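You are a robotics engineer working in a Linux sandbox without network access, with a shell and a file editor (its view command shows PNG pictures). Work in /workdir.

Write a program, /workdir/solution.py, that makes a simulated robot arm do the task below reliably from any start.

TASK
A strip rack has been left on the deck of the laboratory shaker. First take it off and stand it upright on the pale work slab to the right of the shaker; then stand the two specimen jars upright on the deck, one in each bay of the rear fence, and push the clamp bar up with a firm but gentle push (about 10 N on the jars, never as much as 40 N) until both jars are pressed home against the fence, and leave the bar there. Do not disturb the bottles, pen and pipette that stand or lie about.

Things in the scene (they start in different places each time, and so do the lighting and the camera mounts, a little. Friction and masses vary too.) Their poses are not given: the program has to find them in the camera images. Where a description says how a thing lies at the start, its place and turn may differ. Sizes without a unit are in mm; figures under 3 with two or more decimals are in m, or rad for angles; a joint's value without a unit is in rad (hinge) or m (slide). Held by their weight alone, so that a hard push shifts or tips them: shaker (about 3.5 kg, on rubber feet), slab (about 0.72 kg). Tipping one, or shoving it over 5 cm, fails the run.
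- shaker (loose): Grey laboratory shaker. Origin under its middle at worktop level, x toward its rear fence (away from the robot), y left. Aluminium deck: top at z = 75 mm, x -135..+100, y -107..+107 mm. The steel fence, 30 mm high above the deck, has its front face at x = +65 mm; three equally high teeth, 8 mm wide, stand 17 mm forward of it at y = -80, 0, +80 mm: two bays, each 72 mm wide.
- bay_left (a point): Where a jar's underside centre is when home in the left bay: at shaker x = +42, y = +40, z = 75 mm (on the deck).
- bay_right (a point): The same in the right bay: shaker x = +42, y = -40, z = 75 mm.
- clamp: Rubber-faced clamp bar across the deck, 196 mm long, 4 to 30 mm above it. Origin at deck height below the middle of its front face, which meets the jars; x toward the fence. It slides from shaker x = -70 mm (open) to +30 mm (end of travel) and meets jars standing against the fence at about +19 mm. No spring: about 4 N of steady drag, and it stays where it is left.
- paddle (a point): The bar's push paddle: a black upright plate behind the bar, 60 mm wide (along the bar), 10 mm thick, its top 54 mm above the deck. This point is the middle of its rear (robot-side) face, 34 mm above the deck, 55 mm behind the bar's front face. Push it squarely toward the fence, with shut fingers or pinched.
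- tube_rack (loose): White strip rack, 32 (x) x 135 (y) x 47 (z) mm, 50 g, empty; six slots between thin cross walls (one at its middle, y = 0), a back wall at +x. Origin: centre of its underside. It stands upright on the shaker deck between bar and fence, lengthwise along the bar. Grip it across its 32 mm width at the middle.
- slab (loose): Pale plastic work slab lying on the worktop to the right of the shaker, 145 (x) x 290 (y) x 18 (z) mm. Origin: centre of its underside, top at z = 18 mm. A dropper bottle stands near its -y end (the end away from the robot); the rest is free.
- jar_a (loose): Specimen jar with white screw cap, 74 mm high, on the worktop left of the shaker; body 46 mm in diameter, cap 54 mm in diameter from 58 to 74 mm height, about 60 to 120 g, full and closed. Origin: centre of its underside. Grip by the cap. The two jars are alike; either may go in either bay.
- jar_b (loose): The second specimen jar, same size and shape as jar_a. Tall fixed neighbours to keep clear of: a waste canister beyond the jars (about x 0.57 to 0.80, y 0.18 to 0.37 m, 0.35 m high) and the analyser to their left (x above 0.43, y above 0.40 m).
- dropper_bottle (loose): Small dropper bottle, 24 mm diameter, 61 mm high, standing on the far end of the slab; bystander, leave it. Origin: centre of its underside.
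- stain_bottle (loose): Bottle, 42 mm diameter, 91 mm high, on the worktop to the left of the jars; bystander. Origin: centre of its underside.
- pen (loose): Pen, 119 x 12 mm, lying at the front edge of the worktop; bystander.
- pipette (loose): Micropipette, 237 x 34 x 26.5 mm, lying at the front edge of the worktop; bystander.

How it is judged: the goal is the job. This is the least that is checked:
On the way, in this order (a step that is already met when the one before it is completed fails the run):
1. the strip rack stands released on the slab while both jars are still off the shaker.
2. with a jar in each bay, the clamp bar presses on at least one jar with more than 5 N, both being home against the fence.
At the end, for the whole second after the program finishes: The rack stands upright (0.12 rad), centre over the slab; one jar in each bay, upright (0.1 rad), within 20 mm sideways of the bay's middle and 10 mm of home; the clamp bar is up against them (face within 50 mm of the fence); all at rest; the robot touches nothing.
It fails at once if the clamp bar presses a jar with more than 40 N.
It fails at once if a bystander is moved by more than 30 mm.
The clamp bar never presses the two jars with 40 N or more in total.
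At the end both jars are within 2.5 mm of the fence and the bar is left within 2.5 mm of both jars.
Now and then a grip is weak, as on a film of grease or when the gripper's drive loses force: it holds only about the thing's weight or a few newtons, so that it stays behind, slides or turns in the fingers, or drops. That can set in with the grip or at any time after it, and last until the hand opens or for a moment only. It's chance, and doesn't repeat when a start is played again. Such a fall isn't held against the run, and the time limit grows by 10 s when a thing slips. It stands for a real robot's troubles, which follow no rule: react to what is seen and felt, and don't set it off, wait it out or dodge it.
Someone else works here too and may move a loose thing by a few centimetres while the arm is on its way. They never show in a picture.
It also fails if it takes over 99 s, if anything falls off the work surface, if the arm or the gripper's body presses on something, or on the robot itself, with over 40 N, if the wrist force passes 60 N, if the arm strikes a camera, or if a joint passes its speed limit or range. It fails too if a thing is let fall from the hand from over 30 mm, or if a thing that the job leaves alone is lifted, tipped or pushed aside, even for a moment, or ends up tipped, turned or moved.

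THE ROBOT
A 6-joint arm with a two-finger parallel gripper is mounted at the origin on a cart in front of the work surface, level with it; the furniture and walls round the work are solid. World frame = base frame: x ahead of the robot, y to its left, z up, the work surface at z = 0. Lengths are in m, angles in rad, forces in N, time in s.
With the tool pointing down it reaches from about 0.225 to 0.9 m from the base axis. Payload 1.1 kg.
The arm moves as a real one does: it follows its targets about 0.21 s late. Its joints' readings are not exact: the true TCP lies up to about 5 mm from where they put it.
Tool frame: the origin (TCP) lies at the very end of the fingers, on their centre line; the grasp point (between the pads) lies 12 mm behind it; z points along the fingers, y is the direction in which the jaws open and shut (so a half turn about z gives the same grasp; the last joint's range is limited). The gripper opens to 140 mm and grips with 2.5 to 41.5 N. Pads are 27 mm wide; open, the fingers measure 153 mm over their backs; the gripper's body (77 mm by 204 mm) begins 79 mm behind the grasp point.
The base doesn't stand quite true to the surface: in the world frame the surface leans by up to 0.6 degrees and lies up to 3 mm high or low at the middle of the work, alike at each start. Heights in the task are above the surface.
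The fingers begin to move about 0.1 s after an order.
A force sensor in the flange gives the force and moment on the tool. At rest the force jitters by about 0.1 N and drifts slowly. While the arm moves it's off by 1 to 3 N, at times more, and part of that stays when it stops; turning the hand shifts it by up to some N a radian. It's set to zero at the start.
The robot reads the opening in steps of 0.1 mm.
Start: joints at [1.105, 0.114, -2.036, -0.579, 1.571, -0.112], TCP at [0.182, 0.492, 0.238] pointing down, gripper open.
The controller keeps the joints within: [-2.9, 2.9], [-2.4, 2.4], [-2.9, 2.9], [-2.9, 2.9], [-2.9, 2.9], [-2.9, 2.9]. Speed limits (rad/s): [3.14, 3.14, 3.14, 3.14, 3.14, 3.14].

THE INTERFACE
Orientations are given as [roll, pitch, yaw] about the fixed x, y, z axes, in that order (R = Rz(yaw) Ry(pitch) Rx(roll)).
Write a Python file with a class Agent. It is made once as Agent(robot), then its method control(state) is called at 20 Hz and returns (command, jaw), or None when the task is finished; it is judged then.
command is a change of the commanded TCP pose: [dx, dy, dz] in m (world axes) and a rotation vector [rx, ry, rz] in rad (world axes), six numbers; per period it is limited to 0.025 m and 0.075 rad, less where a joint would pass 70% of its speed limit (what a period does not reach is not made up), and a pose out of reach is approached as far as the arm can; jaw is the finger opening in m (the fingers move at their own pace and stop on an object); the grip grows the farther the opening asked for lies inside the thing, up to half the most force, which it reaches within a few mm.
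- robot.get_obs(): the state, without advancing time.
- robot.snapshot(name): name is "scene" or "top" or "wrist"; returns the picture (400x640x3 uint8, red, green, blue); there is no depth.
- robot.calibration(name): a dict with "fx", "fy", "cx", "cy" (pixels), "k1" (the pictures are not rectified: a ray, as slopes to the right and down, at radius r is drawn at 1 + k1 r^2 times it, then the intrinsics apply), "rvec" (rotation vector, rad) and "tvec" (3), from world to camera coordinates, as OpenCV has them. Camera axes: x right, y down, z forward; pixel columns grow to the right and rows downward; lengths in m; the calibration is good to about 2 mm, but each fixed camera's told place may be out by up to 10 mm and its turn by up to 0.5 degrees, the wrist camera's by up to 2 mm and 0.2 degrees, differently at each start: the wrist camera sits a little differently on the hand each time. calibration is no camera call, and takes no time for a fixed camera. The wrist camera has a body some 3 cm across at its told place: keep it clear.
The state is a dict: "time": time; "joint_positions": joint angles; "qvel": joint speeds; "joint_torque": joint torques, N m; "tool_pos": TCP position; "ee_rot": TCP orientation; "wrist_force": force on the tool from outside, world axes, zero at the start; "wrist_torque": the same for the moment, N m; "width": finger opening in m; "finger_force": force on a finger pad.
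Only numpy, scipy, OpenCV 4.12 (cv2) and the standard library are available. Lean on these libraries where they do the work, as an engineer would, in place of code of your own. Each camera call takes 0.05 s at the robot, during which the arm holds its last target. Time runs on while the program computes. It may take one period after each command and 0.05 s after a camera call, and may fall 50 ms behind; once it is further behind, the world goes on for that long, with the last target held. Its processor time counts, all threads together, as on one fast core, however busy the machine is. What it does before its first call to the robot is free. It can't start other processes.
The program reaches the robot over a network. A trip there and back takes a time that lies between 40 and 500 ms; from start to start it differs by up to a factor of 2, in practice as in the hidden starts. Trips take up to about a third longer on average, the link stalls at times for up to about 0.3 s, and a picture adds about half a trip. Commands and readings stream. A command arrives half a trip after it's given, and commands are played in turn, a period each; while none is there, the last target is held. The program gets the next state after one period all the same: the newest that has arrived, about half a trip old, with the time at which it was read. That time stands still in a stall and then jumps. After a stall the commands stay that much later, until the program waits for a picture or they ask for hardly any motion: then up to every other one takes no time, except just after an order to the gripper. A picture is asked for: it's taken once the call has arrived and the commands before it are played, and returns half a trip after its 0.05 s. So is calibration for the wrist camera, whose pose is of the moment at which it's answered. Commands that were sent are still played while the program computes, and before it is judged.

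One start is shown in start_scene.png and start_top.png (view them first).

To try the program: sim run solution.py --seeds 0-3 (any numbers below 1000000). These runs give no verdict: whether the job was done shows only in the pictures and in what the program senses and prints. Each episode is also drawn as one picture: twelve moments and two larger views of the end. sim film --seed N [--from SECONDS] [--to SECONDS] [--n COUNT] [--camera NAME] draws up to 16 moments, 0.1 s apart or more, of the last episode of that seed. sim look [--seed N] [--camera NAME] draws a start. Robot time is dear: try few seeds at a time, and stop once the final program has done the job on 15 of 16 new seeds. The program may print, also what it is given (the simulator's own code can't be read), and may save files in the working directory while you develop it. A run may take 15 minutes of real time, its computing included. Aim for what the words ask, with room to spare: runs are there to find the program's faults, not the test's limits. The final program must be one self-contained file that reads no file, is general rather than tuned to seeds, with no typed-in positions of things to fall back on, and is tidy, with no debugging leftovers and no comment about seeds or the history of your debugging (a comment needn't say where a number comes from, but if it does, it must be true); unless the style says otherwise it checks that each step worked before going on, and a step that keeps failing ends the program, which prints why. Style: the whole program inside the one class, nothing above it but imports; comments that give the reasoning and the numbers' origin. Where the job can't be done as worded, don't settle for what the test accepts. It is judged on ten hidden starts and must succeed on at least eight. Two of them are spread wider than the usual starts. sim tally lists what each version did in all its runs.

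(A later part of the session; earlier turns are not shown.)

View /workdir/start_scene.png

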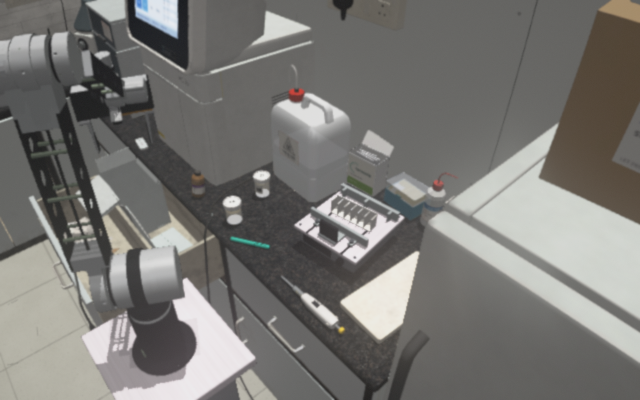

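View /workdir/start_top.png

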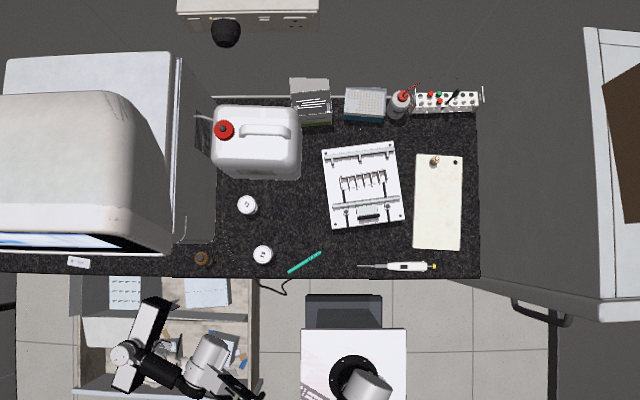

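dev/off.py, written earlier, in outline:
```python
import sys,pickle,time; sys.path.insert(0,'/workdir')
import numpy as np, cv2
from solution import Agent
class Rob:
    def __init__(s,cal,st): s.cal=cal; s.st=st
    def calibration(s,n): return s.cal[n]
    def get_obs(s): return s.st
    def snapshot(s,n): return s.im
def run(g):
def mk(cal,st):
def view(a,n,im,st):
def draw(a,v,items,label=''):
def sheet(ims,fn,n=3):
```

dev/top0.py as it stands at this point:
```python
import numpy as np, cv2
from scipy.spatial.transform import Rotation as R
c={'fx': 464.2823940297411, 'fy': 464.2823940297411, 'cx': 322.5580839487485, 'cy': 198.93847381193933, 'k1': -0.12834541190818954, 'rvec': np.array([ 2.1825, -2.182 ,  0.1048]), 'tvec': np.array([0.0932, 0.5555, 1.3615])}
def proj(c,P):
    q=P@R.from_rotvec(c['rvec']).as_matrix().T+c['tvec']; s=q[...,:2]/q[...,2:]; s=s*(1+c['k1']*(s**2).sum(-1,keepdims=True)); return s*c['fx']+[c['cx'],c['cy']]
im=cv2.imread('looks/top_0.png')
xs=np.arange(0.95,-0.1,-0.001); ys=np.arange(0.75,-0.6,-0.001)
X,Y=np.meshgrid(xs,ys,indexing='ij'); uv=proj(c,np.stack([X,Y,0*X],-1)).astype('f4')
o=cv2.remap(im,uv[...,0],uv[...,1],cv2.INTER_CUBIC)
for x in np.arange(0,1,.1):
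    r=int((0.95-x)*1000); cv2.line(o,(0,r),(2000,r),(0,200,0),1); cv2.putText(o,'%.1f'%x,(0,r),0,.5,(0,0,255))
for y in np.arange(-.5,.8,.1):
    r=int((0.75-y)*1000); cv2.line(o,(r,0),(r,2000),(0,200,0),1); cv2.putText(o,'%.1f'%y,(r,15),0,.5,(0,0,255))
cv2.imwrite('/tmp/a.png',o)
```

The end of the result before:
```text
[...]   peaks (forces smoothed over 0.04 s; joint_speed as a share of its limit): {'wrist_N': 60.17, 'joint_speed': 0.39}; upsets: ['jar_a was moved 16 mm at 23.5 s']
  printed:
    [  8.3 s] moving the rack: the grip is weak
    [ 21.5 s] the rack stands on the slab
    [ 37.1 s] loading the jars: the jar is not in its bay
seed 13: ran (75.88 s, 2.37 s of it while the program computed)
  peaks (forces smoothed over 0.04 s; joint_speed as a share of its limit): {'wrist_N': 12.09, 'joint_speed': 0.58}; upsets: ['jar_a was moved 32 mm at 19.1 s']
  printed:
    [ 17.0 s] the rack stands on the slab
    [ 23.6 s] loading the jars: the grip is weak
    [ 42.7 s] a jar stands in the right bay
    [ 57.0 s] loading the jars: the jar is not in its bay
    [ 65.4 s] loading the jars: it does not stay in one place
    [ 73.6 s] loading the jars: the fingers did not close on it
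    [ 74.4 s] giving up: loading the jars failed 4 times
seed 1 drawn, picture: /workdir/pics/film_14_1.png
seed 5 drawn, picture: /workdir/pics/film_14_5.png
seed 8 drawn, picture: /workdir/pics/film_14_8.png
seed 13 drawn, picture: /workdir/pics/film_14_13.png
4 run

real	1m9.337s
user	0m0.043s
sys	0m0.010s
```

```bash
cd /workdir; cat > dev/tx.py <<'E'
import pickle,sys
D=pickle.load(open(f'/workdir/data/s{sys.argv[1]}.pkl','rb'))
for l in D['txt']:
    if float(sys.argv[2])<=float(l.split()[0])<=float(sys.argv[3]): print(l.replace('  ',' '))
E
cat > dev/sh.py <<'E'
from off import *
ims=[]
for arg in sys.argv[1:]:
    s,l=arg.split(':'); D,a=load(s)
    for i in map(int,l.split(',')):
        p=D['pics'][i]; ims.append(draw(a,view(a,*p[:3]),[(l[0],l[4],l[5]) for l in p[3]],f"   s{s} {i} t={p[2]['time']:.1f}"))
sheet(ims,'/tmp/a.png')
E
python3 dev/tx.py 5 18 34; echo; python3 dev/tx.py 8 24 46; echo; python3 dev/tx.py 13 43 64; ls data
```

View /workdir/pics/film_14_8.png

```text
18.1 pic8 cap fit 1.00 at [477.7 206.4 -4.6] rpy [0. 0. 0.] d [-0.2 -0.4 0. ] cpu 0.02
18.1 pic8 cap fit 1.00 at [541.2 332.8 -4.6] rpy [0. 0. 0.] d [-0.6 -1.3 0. ] cpu 0.02
18.1  move [ 0.478 0.206 0.092 0.419 -0.  ] [ 0.478 0.206 0.047 0.419 -0.  ]
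20.4 pic9 pale cap fit 1.00 at [477.9 205.7 -4.6] rpy [-0. 0. 0.] d [ 0.5 -1.3 0. ] cpu 0.01
20.4  move [0.478 0.206 0.079 0.419 0.  ]
21.6 pic10 pale cap fit 1.00 at [477.7 204.6 25.7] rpy [-0.001 0.001 -0.001] d [-0. -0. -1.3] cpu 0.00
21.6  move [ 0.481 0.135 0.142 0.244 -0.  ] [ 0.485 0.064 0.204 0.07 -0.  ] [ 0.538 -0.007 0.179 0.07 -0.  ] [ 0.591 -0.079 0.154 0.07 -0.  ]
24.0 pic11 deck fit 0.76 at [599. -42.8 -4.6] rpy [ 0.   0.  -0.085] d [-0.4 -2.1 0. ] cpu 0.01
24.0 pic11 deck fit 0.76 at [599. -42.7 -4.6] rpy [ 0.   0.  -0.086] d [-0.3 -2.1 0. ] cpu 0.04
24.0 pic11 pale cap fit 0.85 at [591.1 -79.5 101.9] rpy [-0.  -0.001 -0.349] d [ 0. -0. -1.3] cpu 0.00
24.0  move [ 0.631 -0.084 0.154 0.07 -0.  ] [ 0.631 -0.084 0.127 0.07 -0.  ]
26.8  move [ 0.631 -0.084 0.19  0.07 -0.  ]
28.1 pic12 pale cap fit 0.35 at [601.4 -99.9 70.4] rpy [ 0.  0.  -0.35] d [-29.1 -14.3  0. ] cpu 0.01
28.1 ** loading the jars: a jar is not seen where it should be
28.9  move [ 0.619 -0.082 0.24  0.282 -0.  ] [ 0.608 -0.08  0.24  0.494 -0.  ] [ 0.582 -0.074 0.238 0.99 -0.  ] [ 0.556 -0.069 0.235 1.485 0.  ]
31.1 pic13 deck fit 0.76 at [599.1 -40.7 -4.6] rpy [ 0.   0.  -0.081] d [ 0.1 2.1 -0. ] cpu 0.01
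31.1 pic13 deck fit 0.76 at [599.2 -40.7 -4.6] rpy [ 0.  0.  -0.08] d [ 0.2 2.1 -0. ] cpu 0.10
31.1 pic13 paddle fit 0.64 at [529.7 -35.1 70.4] rpy [ 0.   0.  -0.081] d [-49.5  4.  0. ] cpu 0.00
31.4 pic14 cap fit 1.00 at [541. 335.4  0. ] rpy [0. 0. 0.] d [ 21. 135.4  0. ] cpu 0.03
31.4 pic14 cap fit 0.57 at [408.2 64.9  0. ] rpy [0. 0. 0.] d [-111.8 -135.1  0. ] cpu 0.03
31.4 pic14 pale cap fit 0.43 at [635.2 -84.4 70.4] rpy [ 0.   0.  -0.081] d [ 36.1 -43.7  0. ] cpu 0.02
31.4  move [ 0.487 -0.104 0.238 1.485 0.  ] [ 0.419 -0.14  0.24  1.485 0.  ] [ 0.389 -0.155 0.24  1.485 0.  ] [ 0.36 -0.17  0.24  1.485 0.  ]
33.2 pic15 cap fit 1.00 at [541. 335.4  0. ] rpy [0. 0. 0.] d [ 21. 135.4  0. ] cpu 0.03
33.2 pic15 cap fit 0.55 at [683.2 397.  0. ] rpy [0. 0. 0.] d [163.2 197.  0. ] cpu 0.03
33.2 pic15 pale cap fit 0.43 at [635.2 -84.4 70.4] rpy [ 0.   0.  -0.081] d [ 36.1 -43.7  0. ] cpu 0.02
33.2 ** loading the jars: a jar is not to be seen upright
33.9  move [ 0.389 -0.155 0.29  1.486 -0.  ] [ 0.419 -0.139 0.29  1.487 -0.  ] [ 0.487 -0.103 0.263 1.488 -0.  ] [ 0.556 -0.067 0.235 1.49  0.  ]


45.9 pic17 cap fit 0.96 at [434.3 327.2 -2.6] rpy [0. 0. 0.] d [ 1.8 -4.7 0. ] cpu 0.02
45.9  move [ 0.434 0.327 0.094 -1.361 -0.  ] [ 0.434 0.327 0.049 -1.361 -0.  ]
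48.4 pic18 pale cap fit 0.92 at [433.3 326.7 -2.6] rpy [-0. 0. 0.] d [-1.1 -0.5 0. ] cpu 0.01
48.4  move [ 0.434 0.327 0.081 -1.361 0.  ]
49.7 pic19 pale cap fit 0.92 at [433.1 326.2 29.2] rpy [-0.001 0.001 -0.  ] d [0. 0. 0.1] cpu 0.00
49.7  move [ 0.448 0.146 0.081 -1.201 0.  ] [ 0.455 0.069 0.182 -1.133 0.  ] [ 0.535 -0.042 0.182 -1.012 0.  ] [ 0.535 -0.042 0.157 -1.012 0.  ]
52.5 pic20 deck fit 0.76 at [541.3 -82.3 -2.6] rpy [0.  0.  0.086] d [-1.  0.5 0. ] cpu 0.01
52.5 pic20 deck fit 0.76 at [541.3 -82.3 -2.6] rpy [0.  0.  0.086] d [-1.  0.5 0. ] cpu 0.03
52.5 pic20 pale cap fit 1.00 at [533.9 -43. 105.7] rpy [-0.  -0.   0.349] d [-0.  0.  0.7] cpu 0.00
52.5  move [ 0.573 -0.038 0.157 -1.012 0.  ] [ 0.573 -0.038 0.13 -1.012 0.  ]
55.5  move [ 0.573 -0.038 0.193 -1.012 0.  ]
57.0 pic21 pale cap fit 0.48 at [550.8 -12.  72.4] rpy [0.  0.  0.349] d [-21.9 27.4  0. ] cpu 0.01
57.0 ** loading the jars: the jar is not in its bay
58.1 pic22 cap fit 0.57 at [728.5 -20.5  0. ] rpy [0. 0. 0.] d [ 208.5 -220.5  0. ] cpu 0.03
58.1  move [ 0.57 -0.034 0.243 -0.86  0.  ] [ 0.567 -0.03  0.243 -0.709 0.  ] [ 0.559 -0.021 0.214 -0.354 0.  ] [ 0.551 -0.012 0.184 0.  -0.  ]
60.2 pic23 pale cap fit 0.48 at [543.7 -45.  72.4] rpy [0.  0.  0.349] d [ -7.1 -33.  0. ] cpu 0.01
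60.2  move [ 0.547 -0.028 0.184 -0.205 0.  ] [ 0.546 -0.035 0.184 -0.293 0.  ] [ 0.544 -0.045 0.184 -0.419 0.  ] [ 0.544 -0.045 0.184 -0.419 -0.  ]
61.7 pic24 pale cap fit 0.44 at [574.6 -38.2 72.4] rpy [0.  0.  0.349] d [30.9 6.8 0. ] cpu 0.01
61.7  move [ 0.548 -0.044 0.184 -0.497 -0.  ] [ 0.553 -0.043 0.184 -0.576 -0.  ] [ 0.564 -0.041 0.184 -0.759 -0.  ] [ 0.575 -0.038 0.184 -0.942 -0.  ]
63.4 pic25 pale cap fit 0.45 at [552.9 -11.7 72.4] rpy [0.  0.  0.349] d [-21.7 26.5  0. ] cpu 0.01
63.4  move [ 0.571 -0.034 0.184 -0.801 0.  ] [ 0.568 -0.03  0.184 -0.66  0.  ] [ 0.564 -0.025 0.184 -0.462 0.  ] [ 0.553 -0.012 0.184 0.  -0.  ]
s1.pkl
s11.pkl
s13.pkl
s20.pkl
s5.pkl
survey_36579.pkl
survey_40579.pkl
survey_76535.pkl
Traceback (most recent call last):
  File "/workdir/dev/tx.py", line 2, in <module>
    D=pickle.load(open(f'/workdir/data/s{sys.argv[1]}.pkl','rb'))
                  ~~~~^^^^^^^^^^^^^^^^^^^^^^^^^^^^^^^^^^^^^^^^^^
FileNotFoundError: [Errno 2] No such file or directory: '/workdir/data/s8.pkl'
```

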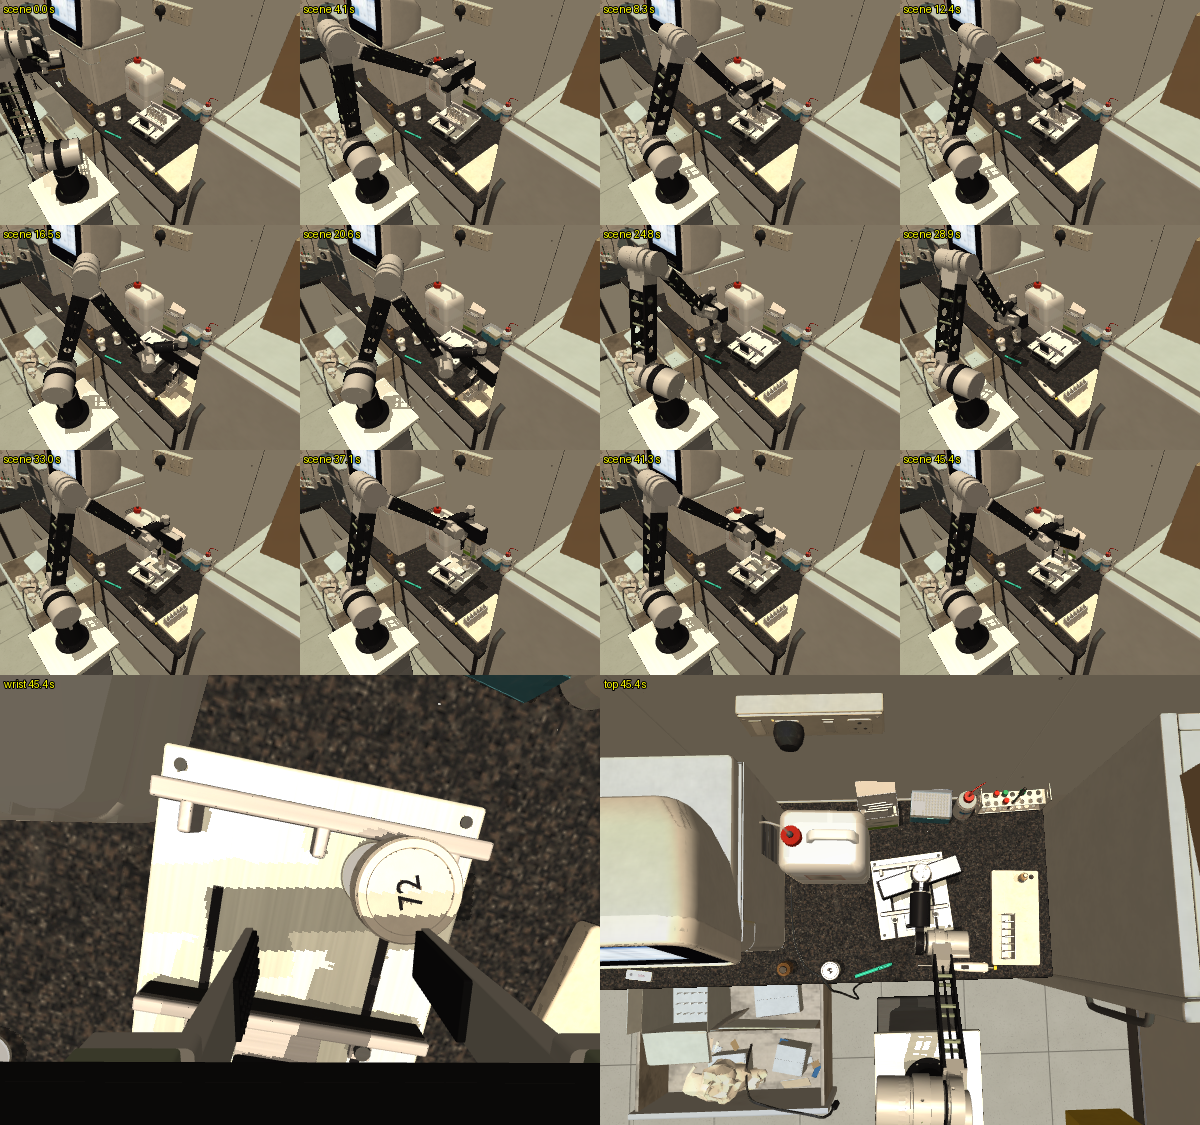

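```bash
cd /workdir; cp data/s20.pkl data/s20a.pkl; for s in 1 5 11 13; do cp data/s$s.pkl data/s${s}a.pkl; done; cat > dev/t5.py <<'E'
from off import *
C=[('5a',12,.635,-.084,.0704),('5a',13,.635,-.084,.0704),('13a',21,.5746,-.038,.0724),('13a',23,.5746,-.038,.0724),('13a',24,.5746,-.038,.0724),('20a',17,.662,-.046,.0724),('20a',22,.662,-.046,.0724),('20a',29,.6785,.03,.0724),('11a',10,.634,-.093,.0728),('11a',15,.648,-.011,.0728),('20a',25,.509,.336,-.0026),('20a',16,.6247,-.0437,.104)]
if __name__=='__main__':
  ims=[]
  for s,i,x,y,z in C:
    D,a=load(s); v=view(a,*D['pics'][i][:3]); g=np.arange(-.04,.04,.00025); X,Y=np.meshgrid(x-g,y-g,indexing='ij')
    uv=cv2.perspectiveTransform(np.stack([X,Y,0*X+z+.074],-1),v.projection).astype('f4')
    ims.append(np.nan_to_num(cv2.remap(v.grey,uv,None,cv2.INTER_CUBIC)).clip(0,255).astype('u1'))
    f=a._frame(x,y,z); 
  sheet(ims,'/tmp/a.png',4)
E
python3 dev/t5.py
```

View /tmp/a.png

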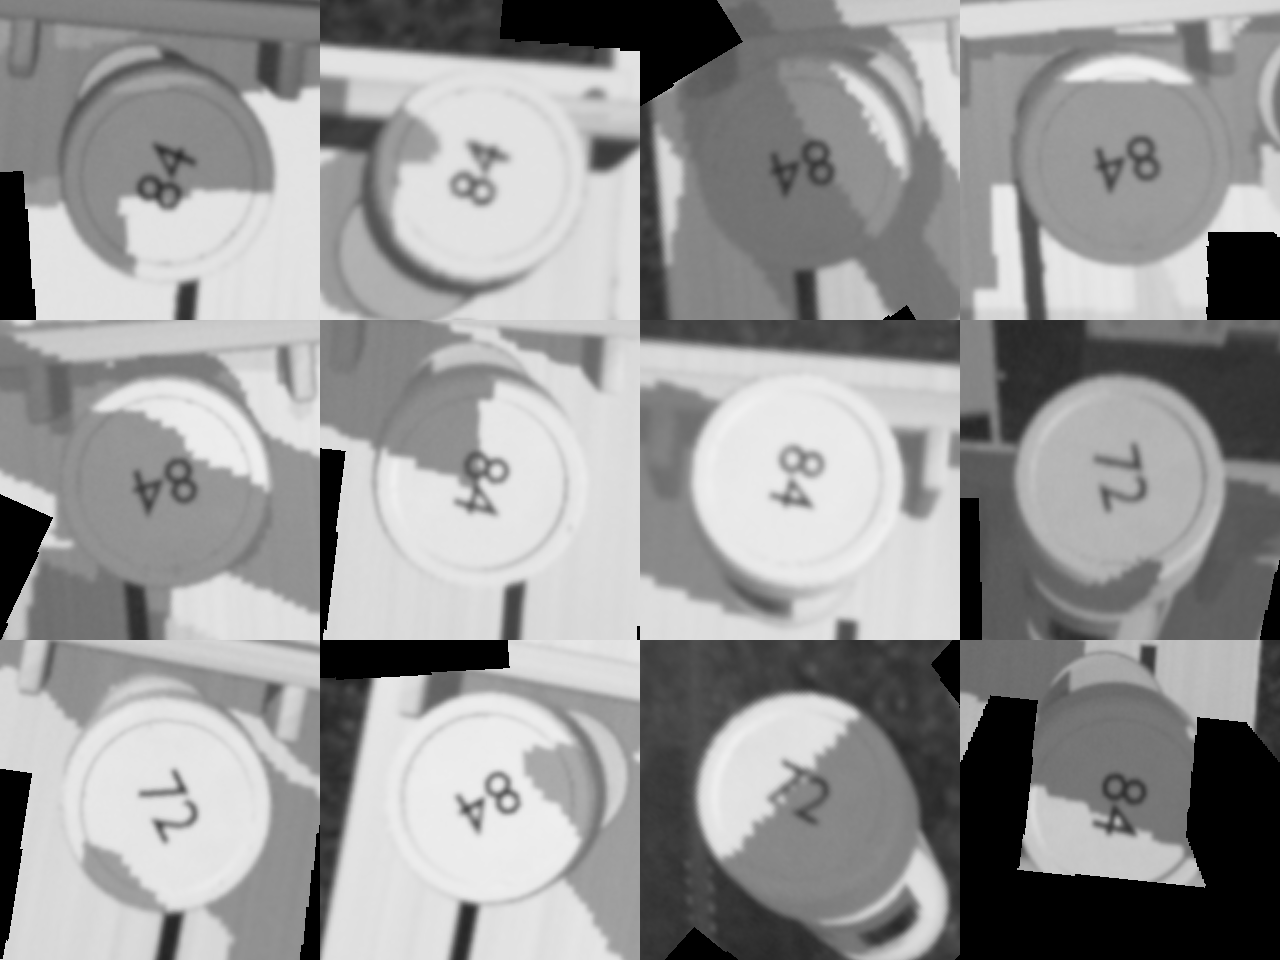

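```bash
cd /workdir; cat > dev/t6.py <<'E'
from off import *
def caps(a,view,middle,reach,eps=0.006):
    step=.0005
    x,y=np.meshgrid(*[np.arange(-r-.028,r+.028,step) for r in reach])
    px=cv2.perspectiveTransform(np.dstack([x,y,np.full_like(x,.074)]).astype('f4'),view.projection@middle)
    top=np.log(cv2.remap(view.grey,px,None,cv2.INTER_LINEAR,borderValue=np.nan)+1)
    gy,gx=np.nan_to_num(np.gradient(cv2.GaussianBlur(top,(3,3),.8)))
    g=(gx+1j*gy)**2/(gx*gx+gy*gy+eps**2)
    u,v=np.meshgrid(*[np.arange(-56,57)*.5]*2); r=np.hypot(u,v); band=(abs(r-21.3)<1.3)|(abs(r-26.4)<.9)
    k=band*np.exp(2j*np.arctan2(v,u))/band.sum()
    f=lambda i,k:cv2.filter2D(i.astype('f4'),-1,k.astype('f4'))[56:-56,56:-56]
    ring=f(g.real,k.real)+f(g.imag,k.imag)
    t=np.nan_to_num(top); ink=cv2.morphologyEx(t,cv2.MORPH_BLACKHAT,np.ones((7,7),'u1'))>.12
    c=r<9; o=(r>13)&(r<19); ink=f(ink,c/c.sum()-o/o.sum())
    sc=ring+np.minimum(ink,.2); x=x[56:-56,56:-56];y=y[56:-56,56:-56]; out=[]
    for _ in range(3):
        j=sc.argmax(); out.append('%.2f (%.2f %.2f) @%4.0f %4.0f'%(sc.flat[j],ring.flat[j],ink.flat[j],1e3*x.flat[j],1e3*y.flat[j])); sc[np.hypot(x-x.flat[j],y-y.flat[j])<.04]=-1
    return ' | '.join(out)
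for s in ('1a','5a','11a','13a','20a'):
    D,a=load(s); sh=D['pics'][1][3][0][4]
    for i,p in enumerate(D['pics']):
        if p[0]!='wrist':continue
        v=view(a,*p[:3]); d=a._within(sh,v.tool); t=time.process_time()
        if abs(d[1])<.13: print(s,i,'deck',p[3][-1][0] if p[3] else '',caps(a,v,sh@a._frame(0,0,.075),(.05,.1)),round(time.process_time()-t,3))
        elif p[3] and 'cap' in p[3][0][0]: print(s,i,p[3][0][0],caps(a,v,p[3][0][1] if 'pale' in p[3][0][0] else p[3][0][4],(.05,.05)))
E
OPENBLAS_NUM_THREADS=1 python3 dev/t6.py
```

```text
1a 1 deck rack 0.30 (0.31 -0.01) @ -10   16 | 0.28 (0.18 0.10) @ -46  -53 | 0.27 (0.26 0.01) @  -4  -69 0.036
1a 2 deck rack 0.31 (0.23 0.08) @ -10   17 | 0.26 (0.26 -0.00) @  31   17 | 0.22 (0.21 0.00) @  30  -24 0.027
1a 3 deck rack 0.23 (0.23 0.00) @ -28   16 | 0.19 (0.19 -0.00) @  27   14 | 0.14 (0.14 -0.00) @ -29   62 0.025
1a 4 deck rack 0.22 (0.22 0.00) @  -7   16 | 0.22 (0.22 0.00) @ -30  -20 | 0.22 (0.22 0.00) @  36   14 0.026
1a 8 cap 0.86 (0.66 0.28) @  -0    0 | 0.19 (0.03 0.16) @ -44  -43 | 0.19 (0.17 0.02) @  35  -39
1a 9 pale cap 0.51 (0.31 0.33) @   0    2 | 0.24 (0.12 0.11) @  37   38 | 0.17 (0.11 0.07) @  36  -37
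1a 10 pale cap 0.51 (0.31 0.33) @  -0    0 | 0.25 (0.12 0.13) @  46  -47 | 0.22 (0.10 0.12) @  46   34
1a 11 deck pale cap 0.42 (0.22 0.20) @ -16  -60 | 0.25 (0.18 0.07) @ -12   74 | 0.24 (0.14 0.09) @  35   84 0.025
1a 12 deck cap 0.81 (0.61 0.29) @  35  -58 | 0.23 (0.17 0.06) @  47   93 | 0.21 (0.17 0.03) @  37   26 0.025
1a 14 cap 0.96 (0.76 0.36) @   0    0 | 0.21 (0.21 -0.00) @  45   13 | 0.17 (0.16 0.00) @  40  -35
1a 15 pale cap 0.54 (0.34 0.38) @   1    2 | 0.19 (0.15 0.04) @  41  -21 | 0.16 (0.13 0.03) @  35   40
1a 16 pale cap 0.54 (0.34 0.38) @   1    0 | 0.18 (0.17 0.01) @  48  -48 | 0.17 (0.15 0.01) @  36   34
1a 17 deck pale cap 0.46 (0.26 0.31) @  -2   21 | 0.25 (0.23 0.01) @  32   55 | 0.21 (0.18 0.02) @   1  100 0.025
1a 18 deck pale cap 0.88 (0.68 0.35) @  37   20 | 0.33 (0.18 0.15) @ -28   35 | 0.22 (0.18 0.04) @  33  -29 0.026
1a 19 deck paddle 0.28 (0.28 -0.00) @ -49  -33 | 0.25 (0.25 -0.00) @ -49    9 | 0.20 (0.17 0.03) @ -42   85 0.025
1a 20 deck pale cap 0.93 (0.73 0.31) @  43  -59 | 0.85 (0.65 0.39) @  43   22 | 0.27 (0.23 0.04) @  44   87 0.026
5a 1 deck rack 0.43 (0.23 0.22) @ -18   75 | 0.40 (0.28 0.12) @ -11   -2 | 0.40 (0.40 0.00) @ -49   33 0.027
5a 2 deck rack 0.36 (0.24 0.12) @ -40   66 | 0.28 (0.19 0.09) @ -10   24 | 0.27 (0.08 0.19) @   1   65 0.026
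5a 3 deck rack 0.29 (0.16 0.13) @ -34   65 | 0.25 (0.24 0.01) @  25   77 | 0.19 (0.19 0.00) @ -33   19 0.025
5a 4 deck rack 0.38 (0.25 0.13) @ -39   65 | 0.28 (0.19 0.09) @  35   78 | 0.25 (0.25 -0.00) @ -36   19 0.025
5a 8 cap 0.98 (0.78 0.38) @   0    0 | 0.23 (0.15 0.08) @  38   46 | 0.20 (0.10 0.10) @  30  -36
5a 9 pale cap 0.56 (0.36 0.46) @   1   -0 | 0.28 (0.13 0.15) @  34   34 | 0.18 (0.11 0.07) @  48  -16
5a 10 pale cap 0.58 (0.38 0.45) @   0    1 | 0.23 (0.05 0.18) @  30  -49 | 0.21 (0.12 0.09) @  35   40
5a 11 deck pale cap 0.55 (0.35 0.22) @ -13  -43 | 0.28 (0.18 0.10) @  50   92 | 0.25 (0.15 0.11) @  20   46 0.025
5a 12 deck pale cap 0.87 (0.67 0.38) @  36  -42 | 0.25 (0.22 0.04) @  48   97 | 0.24 (0.07 0.17) @ -10  -52 0.026
5a 13 deck paddle 0.74 (0.54 0.23) @  31  -37 | 0.34 (0.34 -0.00) @ -46  -17 | 0.32 (0.22 0.10) @  29   71 0.026
5a 16 deck paddle 0.74 (0.54 0.23) @  31  -37 | 0.35 (0.35 -0.00) @ -46  -16 | 0.33 (0.23 0.11) @  29   72 0.026
5a 19 deck paddle 0.74 (0.54 0.23) @  31  -37 | 0.34 (0.34 -0.00) @ -44  -16 | 0.33 (0.24 0.09) @  29   72 0.027
11a 1 deck rack 0.34 (0.33 0.01) @ -48  -15 | 0.32 (0.33 -0.01) @ -50  -57 | 0.30 (0.16 0.15) @  30  -55 0.024
11a 2 deck rack 0.38 (0.31 0.08) @ -13   -3 | 0.29 (0.28 0.01) @ -36   36 | 0.28 (0.16 0.13) @  28   16 0.023
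11a 3 deck rack 0.32 (0.23 0.09) @  -0   36 | 0.31 (0.15 0.16) @ -36  -22 | 0.25 (0.14 0.11) @ -37   64 0.024
11a 7 cap 0.72 (0.52 0.23) @  -0    0 | 0.25 (0.10 0.15) @ -41  -33 | 0.23 (0.15 0.09) @  44   42
11a 8 cap 0.39 (0.19 0.27) @ -12   -5 | 0.21 (0.14 0.07) @  33   24 | 0.20 (-0.00 0.20) @  29  -21
11a 9 deck deck 0.51 (0.31 0.20) @ -17  -52 | 0.30 (0.19 0.11) @  36   87 | 0.26 (0.07 0.20) @  42  -86 0.023
11a 10 deck cap 0.87 (0.67 0.32) @  34  -42 | 0.33 (0.26 0.08) @  50   95 | 0.29 (0.19 0.10) @  50  -86 0.023
11a 12 cap 0.87 (0.67 0.37) @  -0   -0 | 0.26 (0.16 0.10) @   1   48 | 0.21 (0.14 0.08) @  31  -45
11a 13 cap 0.49 (0.29 0.32) @ -10  -10 | 0.31 (0.15 0.16) @   1   43 | 0.23 (0.10 0.13) @  43   32
11a 14 deck deck 0.85 (0.65 0.32) @  34  -39 | 0.45 (0.25 0.27) @ -15   60 | 0.33 (0.33 -0.00) @ -26   -2 0.023
11a 15 deck cap 0.91 (0.71 0.35) @  35  -40 | 0.78 (0.58 0.38) @  34   41 | 0.29 (0.29 0.00) @ -18  -26 0.024
11a 16 deck paddle 0.61 (0.41 0.28) @  31  -39 | 0.57 (0.39 0.18) @  31   39 | 0.25 (0.25 0.00) @ -38  -25 0.023
11a 17 deck cap 0.81 (0.61 0.30) @  40  -40 | 0.69 (0.49 0.25) @  36   39 | 0.30 (0.18 0.12) @ -17  -61 0.023
13a 1 deck rack 0.35 (0.25 0.10) @ -33   -4 | 0.34 (0.22 0.13) @ -32  -68 | 0.26 (0.26 0.00) @   8  -46 0.023
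13a 2 deck rack 0.32 (0.30 0.02) @ -26  -51 | 0.30 (0.31 -0.01) @  19  -50 | 0.22 (0.22 -0.00) @ -24    0 0.023
13a 3 deck rack 0.37 (0.24 0.13) @ -27  -68 | 0.33 (0.22 0.10) @  21  -73 | 0.18 (0.18 -0.00) @  20  -18 0.023
13a 4 deck rack 0.36 (0.34 0.02) @ -27  -47 | 0.31 (0.31 -0.00) @  20  -55 | 0.17 (0.17 0.00) @  14    4 0.023
13a 8 cap 0.80 (0.60 0.39) @   0    1 | 0.21 (0.13 0.08) @  16  -50 | 0.19 (0.16 0.03) @ -23   47
13a 11 cap 0.50 (0.47 0.02) @   0    0 | 0.18 (0.17 0.01) @  45   21 | 0.17 (0.16 0.01) @  40  -27
13a 12 pale cap 0.42 (0.22 0.28) @   1   -1 | 0.23 (0.09 0.15) @  48  -49 | 0.18 (0.11 0.07) @  23   48
13a 13 pale cap 0.43 (0.23 0.29) @   0    0 | 0.21 (0.07 0.14) @  47  -39 | 0.18 (0.11 0.06) @  37   49
13a 14 deck pale cap 0.51 (0.31 0.22) @ -22  -42 | 0.32 (0.20 0.13) @  22   93 | 0.30 (0.25 0.04) @  24  -70 0.023
13a 15 deck cap 0.86 (0.66 0.35) @  22  -43 | 0.26 (0.17 0.09) @  32   99 | 0.25 (0.10 0.15) @ -24  -52 0.023
13a 17 cap 0.79 (0.59 0.40) @   0    1 | 0.21 (0.14 0.07) @  17  -50 | 0.19 (0.17 0.03) @ -29   44
13a 18 pale cap 0.43 (0.23 0.28) @   2   -4 | 0.22 (0.02 0.20) @  49   19 | 0.21 (0.14 0.07) @  46  -30
13a 19 pale cap 0.44 (0.24 0.41) @   1    0 | 0.21 (0.07 0.14) @ -49  -18 | 0.19 (0.07 0.11) @  27  -50
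13a 20 deck pale cap 0.96 (0.76 0.36) @  21  -42 | 0.43 (0.23 0.28) @ -26   47 | 0.37 (0.37 -0.00) @ -26  -24 0.023
13a 21 deck pale cap 0.91 (0.71 0.36) @  21  -42 | 0.65 (0.45 0.37) @  21   40 | 0.31 (0.31 -0.00) @ -23  -25 0.023
13a 23 deck pale cap 0.86 (0.66 0.39) @  22   39 | 0.79 (0.59 0.36) @  22  -44 | 0.31 (0.19 0.12) @ -20   61 0.023
13a 24 deck pale cap 0.87 (0.67 0.35) @  22  -42 | 0.78 (0.58 0.41) @  21   40 | 0.34 (0.19 0.15) @ -25  -41 0.023
13a 25 deck pale cap 0.91 (0.71 0.37) @  21  -42 | 0.68 (0.48 0.38) @  21   40 | 0.29 (0.29 -0.00) @ -25  -25 0.024
13a 26 deck pale cap 0.84 (0.64 0.41) @  22   39 | 0.79 (0.59 0.36) @  22  -44 | 0.31 (0.18 0.14) @ -20   62 0.023
13a 28 deck pale cap 0.89 (0.69 0.37) @  21  -43 | 0.80 (0.60 0.41) @  21   40 | 0.36 (0.20 0.16) @ -24  -44 0.023
13a 29 deck pale cap 0.92 (0.72 0.37) @  21  -42 | 0.66 (0.46 0.38) @  21   40 | 0.30 (0.12 0.18) @ -26  -47 0.024
13a 30 deck pale cap 0.85 (0.65 0.36) @  21  -42 | 0.61 (0.41 0.38) @  21   40 | 0.37 (0.37 -0.00) @ -24  -32 0.023
20a 1 deck rack 0.28 (0.28 -0.00) @ -40   77 | 0.26 (0.26 0.01) @ -16  -19 | 0.26 (0.24 0.02) @ -15   41 0.023
20a 2 deck rack 0.31 (0.15 0.16) @ -30   63 | 0.27 (0.28 -0.00) @  33   34 | 0.27 (0.28 -0.01) @ -11    7 0.023
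20a 3 deck rack 0.39 (0.23 0.16) @ -26   67 | 0.23 (0.07 0.15) @  23  100 | 0.22 (0.19 0.03) @  29   41 0.023
20a 4 deck rack 0.36 (0.18 0.18) @ -28   64 | 0.27 (0.24 0.02) @  35   39 | 0.21 (0.07 0.14) @  41  100 0.023
20a 8 cap 0.90 (0.70 0.36) @  -0    0 | 0.21 (0.14 0.07) @  26  -47 | 0.19 (0.17 0.03) @  37   36
20a 9 pale cap 0.50 (0.30 0.40) @   0    0 | 0.27 (0.19 0.08) @  46   36 | 0.22 (0.15 0.06) @  -5   48
20a 10 deck pale cap 0.32 (0.32 0.00) @ -37  -61 | 0.30 (0.30 -0.00) @ -38  -15 | 0.29 (0.29 0.00) @ -33   33 0.023
20a 13 cap 0.90 (0.70 0.36) @  -0    0 | 0.19 (0.12 0.07) @  24  -48 | 0.18 (0.15 0.03) @  48   39
20a 14 pale cap 0.50 (0.30 0.40) @   1    1 | 0.25 (0.20 0.05) @  39   35 | 0.20 (0.15 0.05) @  -7   47
20a 15 pale cap 0.49 (0.29 0.41) @  -0    1 | 0.24 (0.18 0.06) @  -2   48 | 0.23 (0.17 0.06) @  44   40
20a 16 deck pale cap 0.44 (0.28 0.17) @ -10  -43 | 0.27 (0.27 0.00) @  -8   16 | 0.27 (0.27 -0.00) @   7   61 0.022
20a 17 deck pale cap 0.78 (0.58 0.39) @  32  -39 | 0.21 (0.21 0.00) @  -2  -72 | 0.20 (0.20 -0.00) @  25   18 0.023
20a 19 deck cap 0.32 (0.32 -0.00) @  32  -33 | 0.28 (0.10 0.18) @ -26  -36 | 0.27 (0.11 0.16) @ -27   50 0.023
20a 20 deck cap 0.90 (0.70 0.41) @  33  -39 | 0.30 (0.30 -0.00) @ -39  -23 | 0.29 (0.29 0.00) @  22   12 0.022
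20a 21 deck cap 0.89 (0.69 0.40) @  33  -38 | 0.31 (0.31 0.00) @ -43  -25 | 0.30 (0.30 -0.00) @  17   10 0.024
20a 22 deck pale cap 0.82 (0.62 0.34) @  33  -38 | 0.31 (0.31 -0.00) @  28   12 | 0.30 (0.30 0.00) @ -37   62 0.023
20a 25 cap 0.73 (0.53 0.27) @   1    1 | 0.28 (0.27 0.01) @  40   26 | 0.24 (0.06 0.18) @ -34  -20
20a 26 pale cap 0.60 (0.40 0.33) @   1    2 | 0.21 (0.20 0.01) @  41   28 | 0.17 (0.08 0.09) @ -46   28
20a 27 pale cap 0.60 (0.40 0.33) @   1    1 | 0.14 (0.12 0.02) @ -44   15 | 0.10 (0.11 -0.00) @  50  -14
20a 28 deck pale cap 0.93 (0.73 0.38) @  34  -40 | 0.51 (0.31 0.22) @  18   40 | 0.27 (0.27 -0.00) @  10  -86 0.023
20a 29 deck pale cap 0.90 (0.70 0.31) @  42   39 | 0.72 (0.52 0.39) @  34  -41 | 0.24 (0.24 -0.00) @  12  -98 0.023
20a 30 deck paddle 0.91 (0.71 0.42) @  33  -38 | 0.57 (0.37 0.19) @  42   38 | 0.34 (0.34 -0.00) @ -45  -41 0.023
20a 31 deck pale cap 0.94 (0.74 0.41) @  42  -39 | 0.80 (0.60 0.28) @  43   38 | 0.27 (0.27 0.00) @ -50    7 0.022
```

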